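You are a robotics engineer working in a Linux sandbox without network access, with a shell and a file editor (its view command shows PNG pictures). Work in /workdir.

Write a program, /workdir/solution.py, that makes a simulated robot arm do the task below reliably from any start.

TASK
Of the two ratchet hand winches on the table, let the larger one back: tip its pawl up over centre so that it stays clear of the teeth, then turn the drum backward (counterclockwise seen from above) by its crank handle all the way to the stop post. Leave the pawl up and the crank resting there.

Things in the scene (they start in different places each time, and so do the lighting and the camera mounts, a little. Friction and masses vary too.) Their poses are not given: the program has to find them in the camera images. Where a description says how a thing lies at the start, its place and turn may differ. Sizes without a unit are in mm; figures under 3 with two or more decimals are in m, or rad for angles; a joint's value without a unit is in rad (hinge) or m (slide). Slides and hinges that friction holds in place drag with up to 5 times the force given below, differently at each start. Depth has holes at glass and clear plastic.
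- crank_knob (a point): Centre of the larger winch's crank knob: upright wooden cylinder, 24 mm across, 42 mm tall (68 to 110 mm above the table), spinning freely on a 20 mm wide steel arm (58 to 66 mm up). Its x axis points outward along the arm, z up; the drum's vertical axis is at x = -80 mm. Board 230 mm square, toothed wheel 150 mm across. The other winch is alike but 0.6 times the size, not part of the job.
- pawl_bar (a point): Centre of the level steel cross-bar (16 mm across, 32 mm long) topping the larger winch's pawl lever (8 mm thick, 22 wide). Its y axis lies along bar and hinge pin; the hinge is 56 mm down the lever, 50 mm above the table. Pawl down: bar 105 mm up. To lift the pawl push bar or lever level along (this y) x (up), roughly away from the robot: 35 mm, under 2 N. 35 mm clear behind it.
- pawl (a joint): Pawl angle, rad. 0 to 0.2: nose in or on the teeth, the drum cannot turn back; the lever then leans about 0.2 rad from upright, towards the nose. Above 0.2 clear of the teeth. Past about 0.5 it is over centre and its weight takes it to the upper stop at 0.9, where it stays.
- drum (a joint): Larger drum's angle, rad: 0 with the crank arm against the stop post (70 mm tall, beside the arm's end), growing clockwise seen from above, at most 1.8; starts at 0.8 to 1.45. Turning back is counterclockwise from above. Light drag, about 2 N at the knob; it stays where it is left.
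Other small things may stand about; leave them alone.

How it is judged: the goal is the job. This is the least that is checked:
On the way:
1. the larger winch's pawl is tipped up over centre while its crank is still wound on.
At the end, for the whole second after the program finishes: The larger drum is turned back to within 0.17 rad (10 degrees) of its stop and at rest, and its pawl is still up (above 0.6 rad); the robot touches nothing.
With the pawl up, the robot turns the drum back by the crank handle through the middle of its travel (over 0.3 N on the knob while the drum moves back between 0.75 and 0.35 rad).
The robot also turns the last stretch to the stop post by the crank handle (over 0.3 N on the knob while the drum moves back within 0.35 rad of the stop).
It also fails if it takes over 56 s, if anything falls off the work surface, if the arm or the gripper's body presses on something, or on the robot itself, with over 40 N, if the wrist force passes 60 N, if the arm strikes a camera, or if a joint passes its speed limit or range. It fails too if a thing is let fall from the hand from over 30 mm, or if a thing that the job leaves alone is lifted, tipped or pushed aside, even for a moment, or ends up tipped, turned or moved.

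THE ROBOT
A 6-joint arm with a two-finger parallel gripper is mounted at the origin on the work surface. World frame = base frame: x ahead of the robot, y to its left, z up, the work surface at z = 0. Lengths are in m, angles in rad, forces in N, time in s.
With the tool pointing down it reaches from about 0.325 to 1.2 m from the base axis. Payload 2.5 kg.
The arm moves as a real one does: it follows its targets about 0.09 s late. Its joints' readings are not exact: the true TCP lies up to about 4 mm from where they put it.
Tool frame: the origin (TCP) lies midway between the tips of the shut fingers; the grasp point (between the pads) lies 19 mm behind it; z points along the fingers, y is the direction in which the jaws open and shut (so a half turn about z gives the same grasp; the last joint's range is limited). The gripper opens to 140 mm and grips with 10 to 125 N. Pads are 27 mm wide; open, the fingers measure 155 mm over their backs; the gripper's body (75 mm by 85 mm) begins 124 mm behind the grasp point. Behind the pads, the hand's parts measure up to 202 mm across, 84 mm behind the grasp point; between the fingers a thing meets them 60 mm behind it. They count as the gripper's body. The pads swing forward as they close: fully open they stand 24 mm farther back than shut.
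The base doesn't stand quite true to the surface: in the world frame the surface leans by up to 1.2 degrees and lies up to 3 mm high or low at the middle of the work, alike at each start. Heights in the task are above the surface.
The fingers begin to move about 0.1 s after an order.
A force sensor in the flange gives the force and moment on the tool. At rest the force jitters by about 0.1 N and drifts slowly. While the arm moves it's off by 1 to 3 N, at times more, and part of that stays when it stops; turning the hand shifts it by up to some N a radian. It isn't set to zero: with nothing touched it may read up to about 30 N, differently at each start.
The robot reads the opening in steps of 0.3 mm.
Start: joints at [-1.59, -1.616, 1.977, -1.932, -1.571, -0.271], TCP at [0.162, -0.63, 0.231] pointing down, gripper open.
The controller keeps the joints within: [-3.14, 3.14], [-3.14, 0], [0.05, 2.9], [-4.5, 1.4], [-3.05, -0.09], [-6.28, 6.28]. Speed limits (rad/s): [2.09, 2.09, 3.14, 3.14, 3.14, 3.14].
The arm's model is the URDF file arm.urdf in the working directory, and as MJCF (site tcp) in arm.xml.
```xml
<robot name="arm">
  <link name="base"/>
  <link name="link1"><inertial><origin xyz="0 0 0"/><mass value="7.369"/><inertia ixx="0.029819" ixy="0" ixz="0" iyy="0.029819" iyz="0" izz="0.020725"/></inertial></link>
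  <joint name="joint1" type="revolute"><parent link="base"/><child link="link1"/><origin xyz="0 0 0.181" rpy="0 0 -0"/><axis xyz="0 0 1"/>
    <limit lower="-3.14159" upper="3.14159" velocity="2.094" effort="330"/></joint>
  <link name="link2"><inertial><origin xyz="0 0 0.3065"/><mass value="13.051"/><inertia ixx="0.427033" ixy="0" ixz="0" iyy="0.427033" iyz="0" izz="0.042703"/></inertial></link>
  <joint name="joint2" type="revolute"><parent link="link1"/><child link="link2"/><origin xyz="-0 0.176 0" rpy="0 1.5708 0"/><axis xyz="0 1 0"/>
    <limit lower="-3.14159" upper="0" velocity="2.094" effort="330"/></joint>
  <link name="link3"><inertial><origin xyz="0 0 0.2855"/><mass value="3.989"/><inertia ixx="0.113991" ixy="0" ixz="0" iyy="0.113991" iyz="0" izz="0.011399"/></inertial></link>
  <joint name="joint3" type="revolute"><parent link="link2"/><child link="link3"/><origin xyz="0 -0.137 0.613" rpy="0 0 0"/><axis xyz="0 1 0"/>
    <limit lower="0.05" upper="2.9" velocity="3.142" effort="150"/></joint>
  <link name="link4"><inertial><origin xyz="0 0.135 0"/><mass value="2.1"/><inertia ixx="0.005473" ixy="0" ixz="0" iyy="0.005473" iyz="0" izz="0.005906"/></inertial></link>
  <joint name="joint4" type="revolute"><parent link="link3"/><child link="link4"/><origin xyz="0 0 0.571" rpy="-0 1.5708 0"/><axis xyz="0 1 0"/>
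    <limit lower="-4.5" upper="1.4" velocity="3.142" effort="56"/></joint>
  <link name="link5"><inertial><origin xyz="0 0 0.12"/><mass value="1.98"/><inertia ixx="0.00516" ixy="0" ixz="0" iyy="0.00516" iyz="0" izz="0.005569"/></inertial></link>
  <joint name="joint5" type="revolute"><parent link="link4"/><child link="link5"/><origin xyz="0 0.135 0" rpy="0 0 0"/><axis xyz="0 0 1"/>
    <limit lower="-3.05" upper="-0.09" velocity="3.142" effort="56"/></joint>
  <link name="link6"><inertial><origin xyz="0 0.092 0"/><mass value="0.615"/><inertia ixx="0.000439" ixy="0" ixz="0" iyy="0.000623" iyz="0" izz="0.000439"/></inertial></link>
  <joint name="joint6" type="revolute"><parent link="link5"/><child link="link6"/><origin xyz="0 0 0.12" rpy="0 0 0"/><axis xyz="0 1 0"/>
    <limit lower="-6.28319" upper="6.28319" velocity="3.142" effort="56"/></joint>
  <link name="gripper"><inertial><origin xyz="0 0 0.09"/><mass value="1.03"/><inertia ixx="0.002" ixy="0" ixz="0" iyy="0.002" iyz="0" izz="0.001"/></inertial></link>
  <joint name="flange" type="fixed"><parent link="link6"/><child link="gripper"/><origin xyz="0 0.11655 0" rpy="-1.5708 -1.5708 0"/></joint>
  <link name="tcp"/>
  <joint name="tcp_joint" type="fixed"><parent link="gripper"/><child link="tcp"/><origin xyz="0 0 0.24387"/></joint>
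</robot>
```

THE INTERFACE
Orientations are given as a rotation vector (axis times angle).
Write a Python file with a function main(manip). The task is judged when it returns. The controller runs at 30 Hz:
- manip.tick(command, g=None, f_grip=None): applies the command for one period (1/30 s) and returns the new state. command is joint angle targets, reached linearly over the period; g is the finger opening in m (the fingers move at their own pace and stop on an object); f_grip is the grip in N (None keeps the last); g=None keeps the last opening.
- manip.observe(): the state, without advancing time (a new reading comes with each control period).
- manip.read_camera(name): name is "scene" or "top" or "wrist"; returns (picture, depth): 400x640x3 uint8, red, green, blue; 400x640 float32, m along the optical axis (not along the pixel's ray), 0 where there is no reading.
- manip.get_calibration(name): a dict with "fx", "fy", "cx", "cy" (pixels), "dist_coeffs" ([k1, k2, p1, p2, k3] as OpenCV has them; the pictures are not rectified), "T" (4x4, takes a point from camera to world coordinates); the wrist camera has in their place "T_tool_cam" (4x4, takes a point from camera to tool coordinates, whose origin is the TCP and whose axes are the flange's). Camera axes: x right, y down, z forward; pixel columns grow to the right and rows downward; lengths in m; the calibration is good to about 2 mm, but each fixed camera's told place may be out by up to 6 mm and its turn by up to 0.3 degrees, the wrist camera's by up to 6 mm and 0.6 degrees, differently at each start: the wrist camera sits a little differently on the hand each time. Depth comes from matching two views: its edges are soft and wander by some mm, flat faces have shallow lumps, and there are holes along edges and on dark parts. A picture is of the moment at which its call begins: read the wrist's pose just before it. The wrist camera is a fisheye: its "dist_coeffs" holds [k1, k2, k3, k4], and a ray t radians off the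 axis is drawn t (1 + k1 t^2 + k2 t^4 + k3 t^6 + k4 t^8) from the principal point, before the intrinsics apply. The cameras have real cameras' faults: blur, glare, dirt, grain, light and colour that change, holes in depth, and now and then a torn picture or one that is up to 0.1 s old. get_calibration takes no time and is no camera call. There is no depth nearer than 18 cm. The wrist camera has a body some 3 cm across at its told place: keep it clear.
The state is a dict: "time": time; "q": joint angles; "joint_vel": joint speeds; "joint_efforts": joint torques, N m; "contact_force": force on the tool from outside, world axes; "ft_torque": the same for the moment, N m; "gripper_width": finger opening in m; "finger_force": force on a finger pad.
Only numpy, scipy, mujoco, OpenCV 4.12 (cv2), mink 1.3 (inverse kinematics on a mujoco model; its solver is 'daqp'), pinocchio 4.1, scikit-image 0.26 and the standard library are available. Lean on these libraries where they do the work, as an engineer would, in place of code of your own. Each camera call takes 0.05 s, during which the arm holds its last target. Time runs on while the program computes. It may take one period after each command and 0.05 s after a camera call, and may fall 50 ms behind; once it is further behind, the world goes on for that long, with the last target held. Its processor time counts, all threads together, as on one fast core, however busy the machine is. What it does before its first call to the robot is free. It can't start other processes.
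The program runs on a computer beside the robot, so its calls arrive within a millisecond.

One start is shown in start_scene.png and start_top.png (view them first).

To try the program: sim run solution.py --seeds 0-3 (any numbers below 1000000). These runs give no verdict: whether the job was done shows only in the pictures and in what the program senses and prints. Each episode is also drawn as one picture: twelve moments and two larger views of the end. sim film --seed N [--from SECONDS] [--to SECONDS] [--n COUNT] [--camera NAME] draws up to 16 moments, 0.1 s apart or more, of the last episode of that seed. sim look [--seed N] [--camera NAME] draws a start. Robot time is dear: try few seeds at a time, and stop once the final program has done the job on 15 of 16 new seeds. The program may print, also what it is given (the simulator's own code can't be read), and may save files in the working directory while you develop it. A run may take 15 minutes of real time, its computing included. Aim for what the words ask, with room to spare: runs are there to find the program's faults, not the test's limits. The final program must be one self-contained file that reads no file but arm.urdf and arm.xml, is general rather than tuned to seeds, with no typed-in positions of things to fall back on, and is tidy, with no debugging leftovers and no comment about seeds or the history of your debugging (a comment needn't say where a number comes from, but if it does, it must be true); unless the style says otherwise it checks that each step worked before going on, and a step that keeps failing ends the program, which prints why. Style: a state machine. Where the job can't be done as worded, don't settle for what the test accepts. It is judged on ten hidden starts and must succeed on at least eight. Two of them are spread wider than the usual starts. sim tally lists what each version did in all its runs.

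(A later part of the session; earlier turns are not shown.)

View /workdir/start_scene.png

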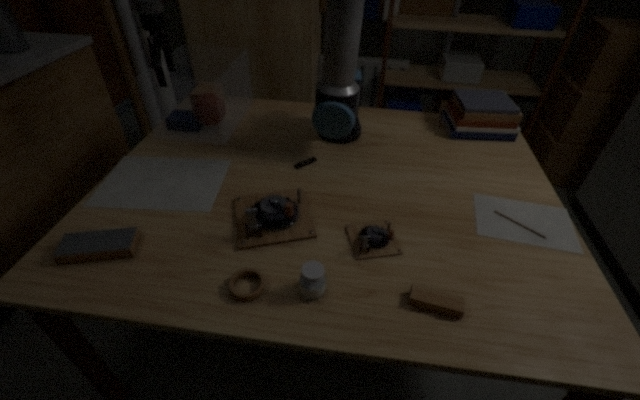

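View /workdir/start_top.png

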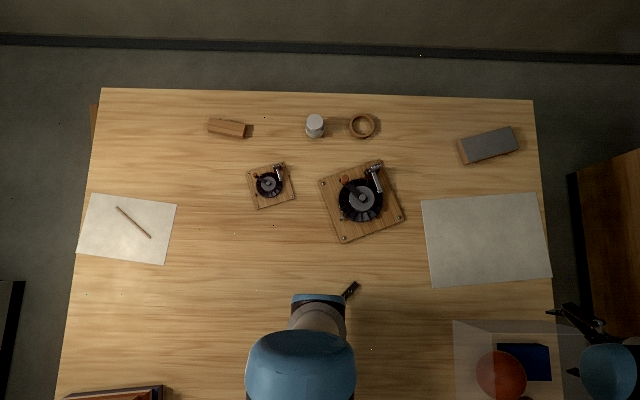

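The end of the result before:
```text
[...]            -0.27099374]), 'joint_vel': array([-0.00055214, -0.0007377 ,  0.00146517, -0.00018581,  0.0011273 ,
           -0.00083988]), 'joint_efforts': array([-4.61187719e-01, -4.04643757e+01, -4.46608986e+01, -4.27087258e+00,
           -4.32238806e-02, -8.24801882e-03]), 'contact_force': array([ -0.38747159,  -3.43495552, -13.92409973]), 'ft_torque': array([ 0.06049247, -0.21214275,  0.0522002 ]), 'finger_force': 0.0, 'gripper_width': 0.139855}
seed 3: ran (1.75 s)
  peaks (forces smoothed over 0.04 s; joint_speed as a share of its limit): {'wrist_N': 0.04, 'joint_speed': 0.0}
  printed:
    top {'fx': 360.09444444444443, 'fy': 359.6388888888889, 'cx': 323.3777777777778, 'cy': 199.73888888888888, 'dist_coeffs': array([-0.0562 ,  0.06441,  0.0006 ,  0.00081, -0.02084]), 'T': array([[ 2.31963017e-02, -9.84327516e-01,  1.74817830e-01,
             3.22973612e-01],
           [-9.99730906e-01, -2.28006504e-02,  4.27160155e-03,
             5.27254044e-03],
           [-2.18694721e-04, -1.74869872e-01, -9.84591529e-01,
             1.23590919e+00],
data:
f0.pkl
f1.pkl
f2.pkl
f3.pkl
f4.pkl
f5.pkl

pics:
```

```bash
cd /workdir; cat > v1.py <<'E'
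import numpy as np,cv2,pickle
def cloud(dep,c):
    K=np.array([[c['fx'],0,c['cx']],[0,c['fy'],c['cy']],[0,0,1]])
    uv=np.mgrid[0:400,0:640][::-1].reshape(2,-1).T.astype(np.float32)
    n=cv2.undistortPoints(uv[:,None],K,c['dist_coeffs'])[:,0]
    P=np.c_[n,np.ones(len(n))]*dep.reshape(-1,1)
    return (P@c['T'][:3,:3].T+c['T'][:3,3]).reshape(400,640,3)
rows=[]
for i in range(6):
    d=pickle.load(open(f'data/f{i}.pkl','rb'))
    im,dep=d['top'][0];P=cloud(dep,d['top_cal'])
    h=cv2.applyColorMap(np.clip((P[...,2]+.02)/.14*255,0,255).astype(np.uint8),cv2.COLORMAP_TURBO);h[dep==0]=0
    rows.append(np.hstack([im[60:320,100:560,::-1],h[60:320,100:560],d['scene'][0][0][80:340,100:560,::-1]]))
cv2.imwrite('z.png',np.vstack(rows))
E
python v1.py
```

View /workdir/z.png

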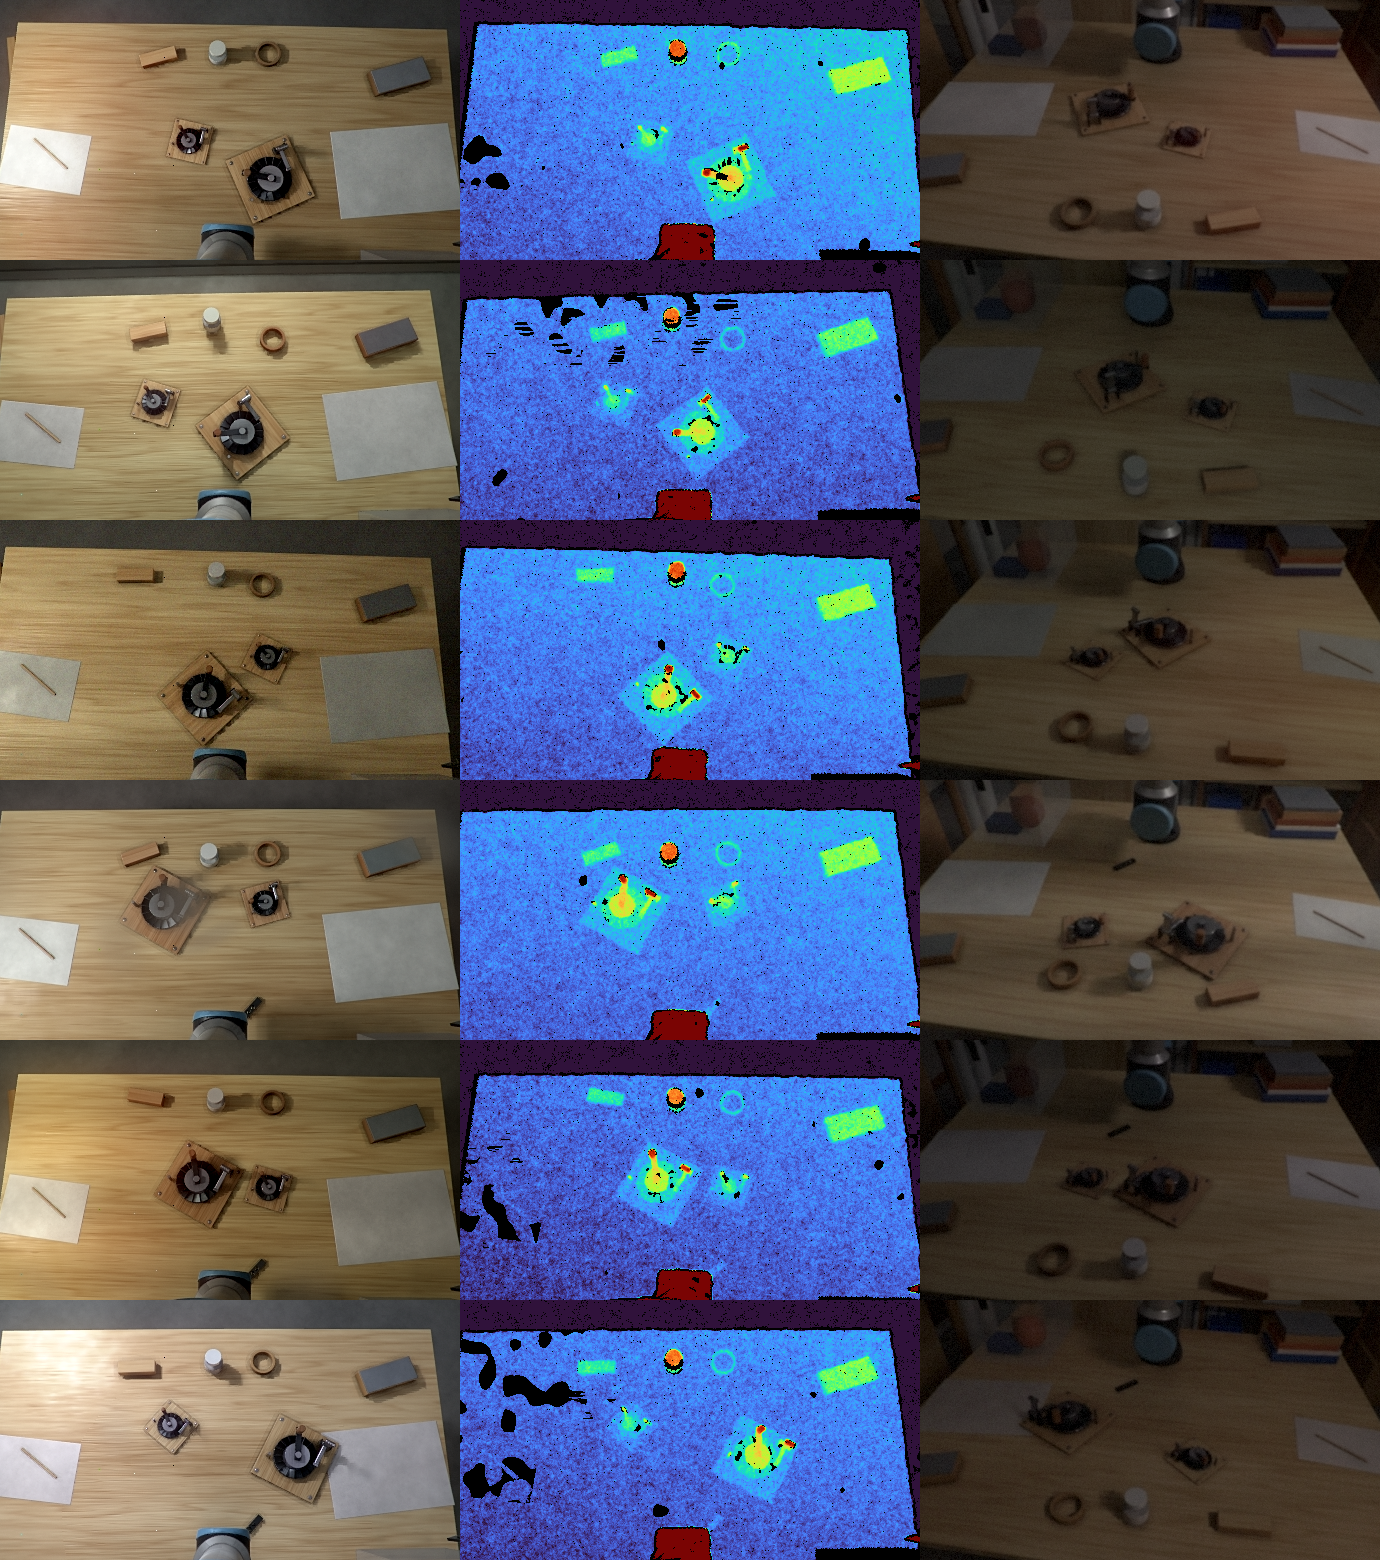

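```bash
cd /workdir; cat > base.py <<'E'
import cv2
import mink
import mujoco
import numpy as np
from scipy import ndimage, optimize
from scipy.spatial.transform import Rotation

DT = 1 / 30


class StepFailed(Exception):
    """A step's own check says that it did not work."""


def unit(angle):
    return np.array([np.cos(angle), np.sin(angle)])


def wrap(angle):
    return (angle + np.pi) % (2 * np.pi) - np.pi


def tool_down(yaw):
    """Rotation of a tool that points down with its x axis at the given heading."""
    c, s = np.cos(yaw), np.sin(yaw)
    return np.array([[c, s, 0], [s, -c, 0], [0, 0, -1]])


class Arm:
    """Moves the downward-pointing tool; a pose is (x, y, z, yaw)."""

    def __init__(self, manip):
        self.manip = manip
        self.model = mujoco.MjModel.from_xml_path("arm.xml")
        self.config = mink.Configuration(self.model)
        self.task = mink.FrameTask("tcp", "site", position_cost=1.0, orientation_cost=1.0)
        self.state = manip.observe()
        self.q = np.array(self.state["q"])
        T = self.tcp()
        self.pose = np.r_[T[:3, 3], np.arctan2(T[1, 0], T[0, 0])]

    def tcp(self):
        self.config.update(np.array(self.state["q"]))
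        return self.config.get_transform_frame_to_world("tcp", "site").as_matrix()

    def solve(self, pose):
        self.config.update(self.q)
        self.task.set_target(mink.SE3.from_rotation_and_translation(
            mink.SO3.from_matrix(tool_down(pose[3])), pose[:3]))
        for _ in range(10):
            if np.linalg.norm(self.task.compute_error(self.config)) < 2e-5:
                return self.config.q
            self.config.integrate_inplace(mink.solve_ik(self.config, [self.task], 1.0, "daqp", damping=1e-8), 1.0)
        raise StepFailed("pose out of reach")

    def step(self, pose, opening=None):
        self.q = self.solve(pose)
        self.pose = np.array(pose)
        self.state = self.manip.tick(self.q, g=opening)

    def hold(self, seconds, opening=None):
        forces = []
        for _ in range(round(seconds / DT)):
            self.state = self.manip.tick(self.q, g=opening)
            forces.append(self.state["contact_force"])
        return np.mean(forces[-5:], axis=0)

    def travel(self, goal, opening=None, speed=0.45):
        def polar(p):
            return np.array([np.hypot(p[0], p[1]), np.arctan2(p[1], p[0]), p[2], p[3]])
        a = polar(self.pose)
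        d = polar(goal) - a
        length = np.linalg.norm([d[0], d[1] * (a[0] + d[0] / 2), d[2]])
        seconds = max(length / speed + 0.4, abs(d[3] - d[1]) / 1.3+0.2, abs(d[1]) / 0.8)
        n = int(seconds / DT)
        for t in np.arange(1, n + 1) / n:
            r, bearing, z, yaw = a + d * t ** 3 * (10 - 15 * t + 6 * t * t)
            self.step(np.r_[r * unit(bearing), z, yaw], opening)


def pixel_rays(cal):
    K = np.array([[cal["fx"], 0, cal["cx"]], [0, cal["fy"], cal["cy"]], [0, 0, 1]])
    uv = np.mgrid[0:400, 0:640][::-1].reshape(2, -1).T.astype(np.float64)[:, None]
    undistort = cv2.fisheye.undistortPoints if "T_tool_cam" in cal else cv2.undistortPoints
    xy = undistort(np.ascontiguousarray(uv), K, np.asarray(cal["dist_coeffs"], float))[:, 0]
    return np.c_[xy, np.ones(len(xy))].reshape(400, 640, 3)


def cloud(depth, rays, T):
    ok = depth > 0
    return (rays[ok] * depth[ok, None]) @ T[:3, :3].T + T[:3, 3]


def fit_table(points):
    p = points[(np.abs(points[:, 2]) < 0.04)][::7]
    A = np.c_[p[:, :2], np.ones(len(p))]
    plane = np.array([0, 0, np.median(p[:, 2])])
    for band in (0.02, 0.01, 0.006, 0.004, 0.004):
        near = np.abs(A @ plane - p[:, 2]) < band
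        plane = np.linalg.lstsq(A[near], p[near, 2], rcond=None)[0]
    return plane


def level(points, plane):
    return np.c_[points[:, :2], points[:, 2] - points[:, :2] @ plane[:2] - plane[2]]


def height_map(points, corner, cell, shape):
    ij = np.floor((points[:, :2] - corner) / cell).astype(int)
    ok = np.all((ij >= 0) & (ij < shape), axis=1)
    H = np.full(shape, -np.inf)
    np.maximum.at(H, tuple(ij[ok].T), points[ok, 2])
    return np.where(np.isfinite(H), H, np.nan)


def coarse(points):
    corner, cell, shape = np.array([0.15, -0.75]), 0.005, (220, 300)
    H = height_map(points, corner, cell, shape)
    r = np.hypot(*np.mgrid[-30:31, -30:31]) * cell
    scores = []
    for r0, r1, z0, z1 in ((0, 0.035, 0.045, 0.09), (0.048, 0.07, 0.02, 0.05), (0.085, 0.11, 0.006, 0.025)):
        k = ((r >= r0) & (r < r1)).astype(np.float32)
        hit = cv2.filter2D(((H > z0) & (H < z1)).astype(np.float32), -1, k)
        seen = cv2.filter2D(np.isfinite(H).astype(np.float32), -1, k)
        scores.append(hit / np.maximum(seen, 0.4 * k.sum()))
    S = np.prod(scores, axis=0)
    ij = np.unravel_index(np.argmax(S), shape)
    return corner + (np.array(ij) + 0.5) * cell, S[ij], [s[ij] for s in scores]
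E
cat > t.py <<'E'
from base import *
import pickle
for i in range(6):
    d=pickle.load(open(f'data/f{i}.pkl','rb'))
    for cam in('top','scene'):
        c=d[cam+'_cal'];P=cloud(d[cam][0][1],pixel_rays(c),c['T']);P=P[(P[:,0]>.3)&(P[:,0]<1)&(abs(P[:,1])<.5)];pl=fit_table(P);print(i,cam,pl.round(4),coarse(level(P,pl)))
class M:
    def observe(s): return d['s']
    def tick(s,q,g=None): return dict(d['s'],q=q)
a=Arm(M());print(a.pose)
E
python t.py
```

```text
0 top [ 0.0139 -0.0108 -0.0018] (array([ 0.4075, -0.1425]), np.float32(0.7768756), [np.float32(1.0), np.float32(0.93014705), np.float32(0.8352181)])
0 scene [ 0.0175 -0.0083 -0.0108] (array([ 0.4075, -0.1375]), np.float32(0.65412736), [np.float32(0.95412844), np.float32(0.8449612), np.float32(0.81136954)])
1 top [ 0.0135 -0.001  -0.009 ] (array([ 0.4475, -0.0625]), np.float32(0.80430794), [np.float32(1.0), np.float32(0.9358108), np.float32(0.8594771)])
1 scene [ 0.0169 -0.0032 -0.0104] (array([ 0.4475, -0.0675]), np.float32(0.7285089), [np.float32(1.0), np.float32(0.8428571), np.float32(0.8643326)])
2 top [ 0.0181 -0.0058 -0.0067] (array([0.4375, 0.0475]), np.float32(0.78261), [np.float32(1.0), np.float32(0.91785717), np.float32(0.85264903)])
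2 scene [ 0.0164 -0.0003 -0.0111] (array([0.4275, 0.0525]), np.float32(0.7631041), [np.float32(1.0), np.float32(0.9235294), np.float32(0.8262911)])
3 top [ 0.0157 -0.004  -0.0057] (array([0.6075, 0.1825]), np.float32(0.8196275), [np.float32(0.9930556), np.float32(0.9205298), np.float32(0.8966132)])
3 scene [ 0.0117 -0.0022  0.0003] (array([0.5875, 0.1875]), np.float32(0.75614893), [np.float32(1.0), np.float32(0.9132948), np.float32(0.8279352)])
4 top [ 0.0146 -0.0061 -0.0111] (array([0.5575, 0.0925]), np.float32(0.7950316), [np.float32(1.0), np.float32(0.93448275), np.float32(0.85077184)])
4 scene [ 0.0136 -0.005  -0.0021] (array([0.5475, 0.0875]), np.float32(0.75684726), [np.float32(0.990991), np.float32(0.9417989), np.float32(0.81092435)])
5 top [ 0.0143 -0.0063 -0.0097] (array([ 0.4925, -0.2575]), np.float32(0.7399807), [np.float32(1.0), np.float32(0.9035714), np.float32(0.81895095)])
5 scene [ 0.0128 -0.0084 -0.0021] (array([ 0.4925, -0.2625]), np.float32(0.7524406), [np.float32(1.0), np.float32(0.88829786), np.float32(0.84705883)])
[ 0.16194236 -0.62951874  0.23120849 -1.31898674]
```

```bash
cd /workdir; cat base.py > dump2.py; cat >> dump2.py <<'E'
import pickle,glob
def main(m):
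    a=Arm(m);c=m.get_calibration('top')
    P=cloud(m.read_camera('top')[1],pixel_rays(c),c['T']);P=P[(P[:,0]>.3)&(P[:,0]<1)&(abs(P[:,1])<.5)];pl=fit_table(P)
    xy,s,_=coarse(level(P,pl));print(xy,s)
    a.travel(a.pose+[0,0,.1,0])
    b=np.arctan2(xy[1],xy[0]);V=[]
    for k,yaw in enumerate((b-np.pi/2,b,b+np.pi/2)):
        if k==0:a.travel(np.r_[xy-.03*unit(yaw),.3,yaw])
        a.travel(np.r_[xy-.03*unit(yaw),.17,yaw]);a.hold(.4)
        for _ in range(3):
            a.hold(DT);T=a.tcp();V.append((T,)+m.read_camera('wrist'))
    print(a.state['time'])
    pickle.dump(dict(V=V,xy=xy,cal=m.get_calibration('wrist')),open('data/w%d.pkl'%len(glob.glob('data/w*')),'wb'))
E
sim run dump2.py --seeds 0-2
cat > v2.py <<'E'
from base import *
import pickle,sys
rows=[]
for i in map(int,sys.argv[1:]):
    d=pickle.load(open(f'data/w{i}.pkl','rb'));R=pixel_rays(d['cal']);r1=[];r2=[]
    for T,im,dep in d['V'][::3]:
        T=T@d['cal']['T_tool_cam'];z=((R*dep[...,None])@T[:3,:3].T+T[:3,3])[...,2]
        h=cv2.applyColorMap(np.clip((z+.01)/.13*255,0,255).astype(np.uint8),cv2.COLORMAP_TURBO);h[dep==0]=0
        r1.append(im[...,::-1]);r2.append(h)
    rows+=[np.hstack(r1),np.hstack(r2)]
cv2.imwrite('z.png',np.vstack(rows))
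E
python v2.py 0 2
```

View /workdir/z.png

```text
seed 0: ran (10.2 s)
  peaks (forces smoothed over 0.04 s; joint_speed as a share of its limit): {'wrist_N': 2.52, 'joint_speed': 0.67}
  printed:
    [0.6075 0.1825] 0.8196275
    8.85
seed 1: ran (9.4 s)
  peaks (forces smoothed over 0.04 s; joint_speed as a share of its limit): {'wrist_N': 2.54, 'joint_speed': 0.69}
  printed:
    [ 0.4475 -0.0625] 0.80430794
    8.05
seed 2: ran (9.76 s, 0.06 s of it while the program computed)
  peaks (forces smoothed over 0.04 s; joint_speed as a share of its limit): {'wrist_N': 2.54, 'joint_speed': 0.69}
  printed:
    [0.4375 0.0475] 0.78261
    8.4083
seed 0 drawn, picture: /workdir/pics/film_9_0.png
seed 1 drawn, picture: /workdir/pics/film_9_1.png
seed 2 drawn, picture: /workdir/pics/film_9_2.png
3 run
```

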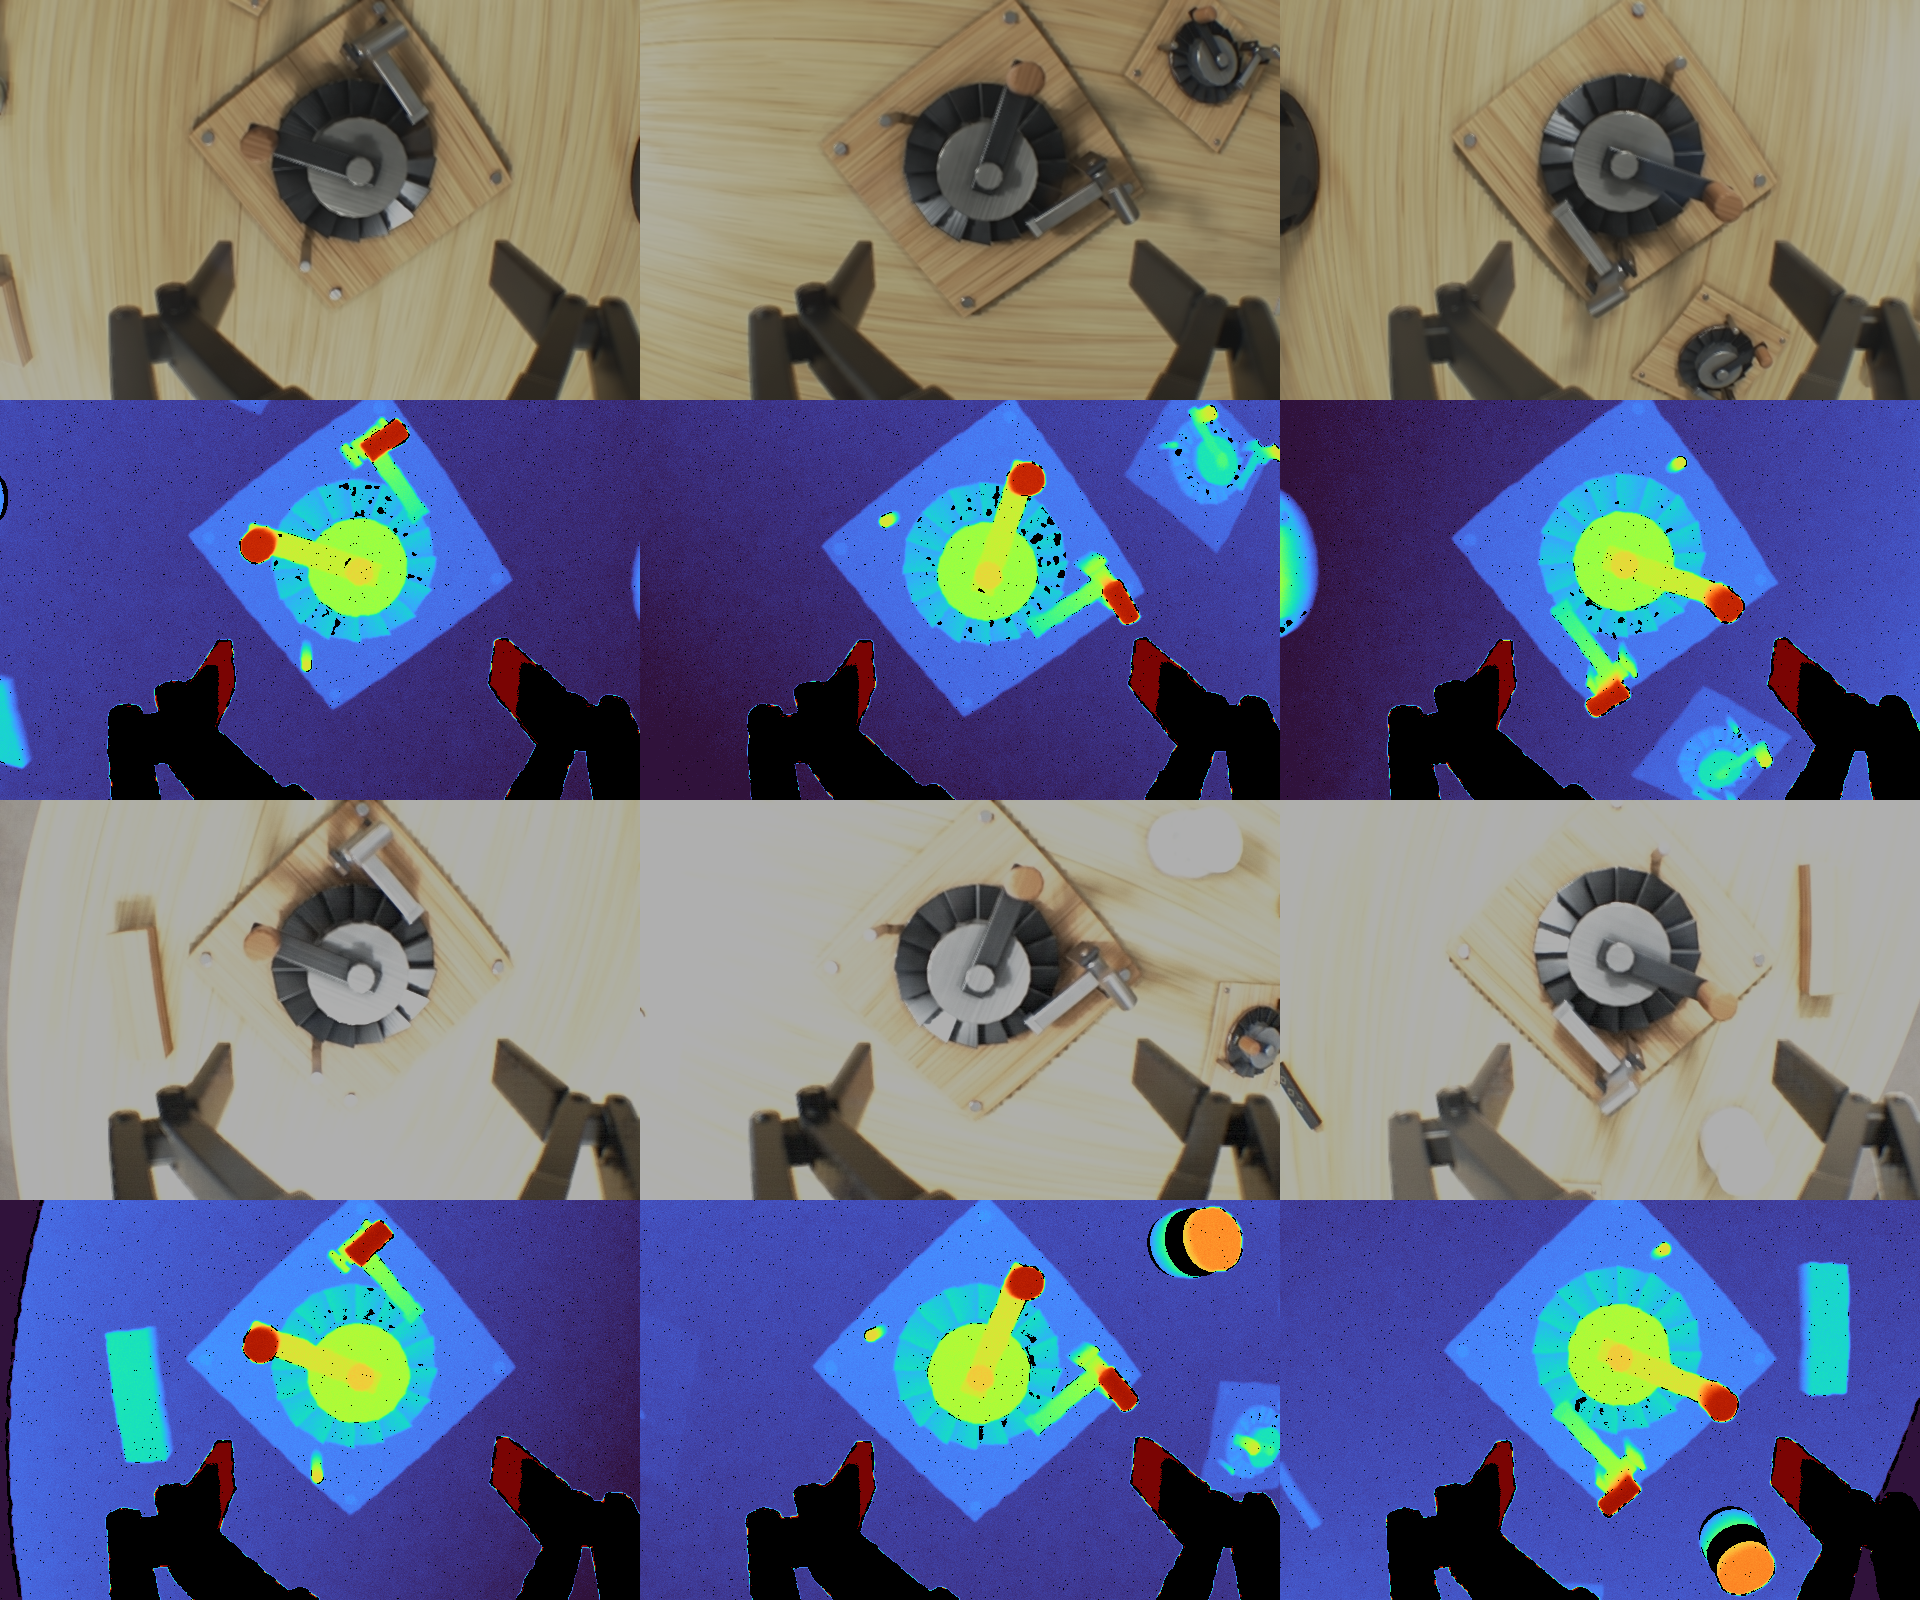

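```bash
cd /workdir; cat > v3.py <<'E'
from base import *
import pickle,sys
rows=[]
for i in range(3):
    d=pickle.load(open(f'data/w{i}.pkl','rb'));R=pixel_rays(d['cal']);r1=[]
    for T,im,dep in d['V'][::3]:
        P=cloud(dep,R,T@d['cal']['T_tool_cam']);P=P[np.linalg.norm(P[:,:2]-d['xy'],axis=1)<.25];pl=fit_table(P[P[:,2]<np.percentile(P[:,2],50)]);P=level(P,pl)
        r=np.linalg.norm(P[:,:2]-d['xy'],axis=1)
        c=P[(r<.05)&(P[:,2]>.048)]
        print(i,pl.round(4),pl@np.r_[d['xy'],1],[np.median(P[(r>a)&(r<b),2]).round(4) for a,b in((0,.008),(.02,.035),(.05,.07),(.09,.11))],np.percentile(P[(r<.15)&(P[:,2]<.13),2],99.5))
        H=height_map(P,d['xy']-.16,.001,(320,320))
        h=cv2.applyColorMap(np.clip(np.nan_to_num(H+.005)/.125*255,0,255).astype(np.uint8),cv2.COLORMAP_TURBO);h[np.isnan(H)]=0
        r1.append(cv2.resize(h[::-1,::-1],None,fx=2,fy=2,interpolation=0))
    rows+=[np.hstack(r1)]
cv2.imwrite('z.png',np.vstack(rows))
E
python v3.py
```

View /workdir/z.png

View /workdir/pics/film_9_2.png

```text
0 [ 0.0069 -0.0041 -0.0068] -0.004031469212792828 [np.float64(0.0697), np.float64(0.0582), np.float64(0.0285), np.float64(0.0123)] 0.11273891130419397
0 [ 0.012  -0.0064 -0.0089] -0.003966129357058932 [np.float64(0.0706), np.float64(0.058), np.float64(0.0283), np.float64(0.0123)] 0.11250869840745323
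0 [ 0.0149 -0.0022 -0.0102] -0.003793378069148685 [np.float64(0.0727), np.float64(0.0581), np.float64(0.0284), np.float64(0.0123)] 0.11183428280109446
1 [ 0.0145 -0.0006 -0.0079] -0.0013259691376546583 [np.float64(0.0729), np.float64(0.0581), np.float64(0.0286), np.float64(0.0124)] 0.11259382972904236
1 [ 0.0095  0.0008 -0.0055] -0.001248343362135547 [np.float64(0.073), np.float64(0.0581), np.float64(0.0287), np.float64(0.0124)] 0.11286472907094357
1 [ 0.0082 -0.0037 -0.005 ] -0.0010464932490876237 [np.float64(0.0721), np.float64(0.0581), np.float64(0.0287), np.float64(0.0123)] 0.11231763411296712
2 [ 0.0191 -0.0008 -0.0122] -0.0007487865465855888 [np.float64(0.0658), np.float64(0.0583), np.float64(0.0286), np.float64(0.0122)] 0.11296008754434346
2 [ 0.0063  0.0029 -0.0052] -0.000819305460654101 [np.float64(0.0664), np.float64(0.0585), np.float64(0.0288), np.float64(0.0123)] 0.11261218566316483
2 [ 0.0034 -0.0083 -0.0012] -0.0006019348488189085 [np.float64(0.0684), np.float64(0.0584), np.float64(0.0286), np.float64(0.0122)] 0.1123104719960233
```

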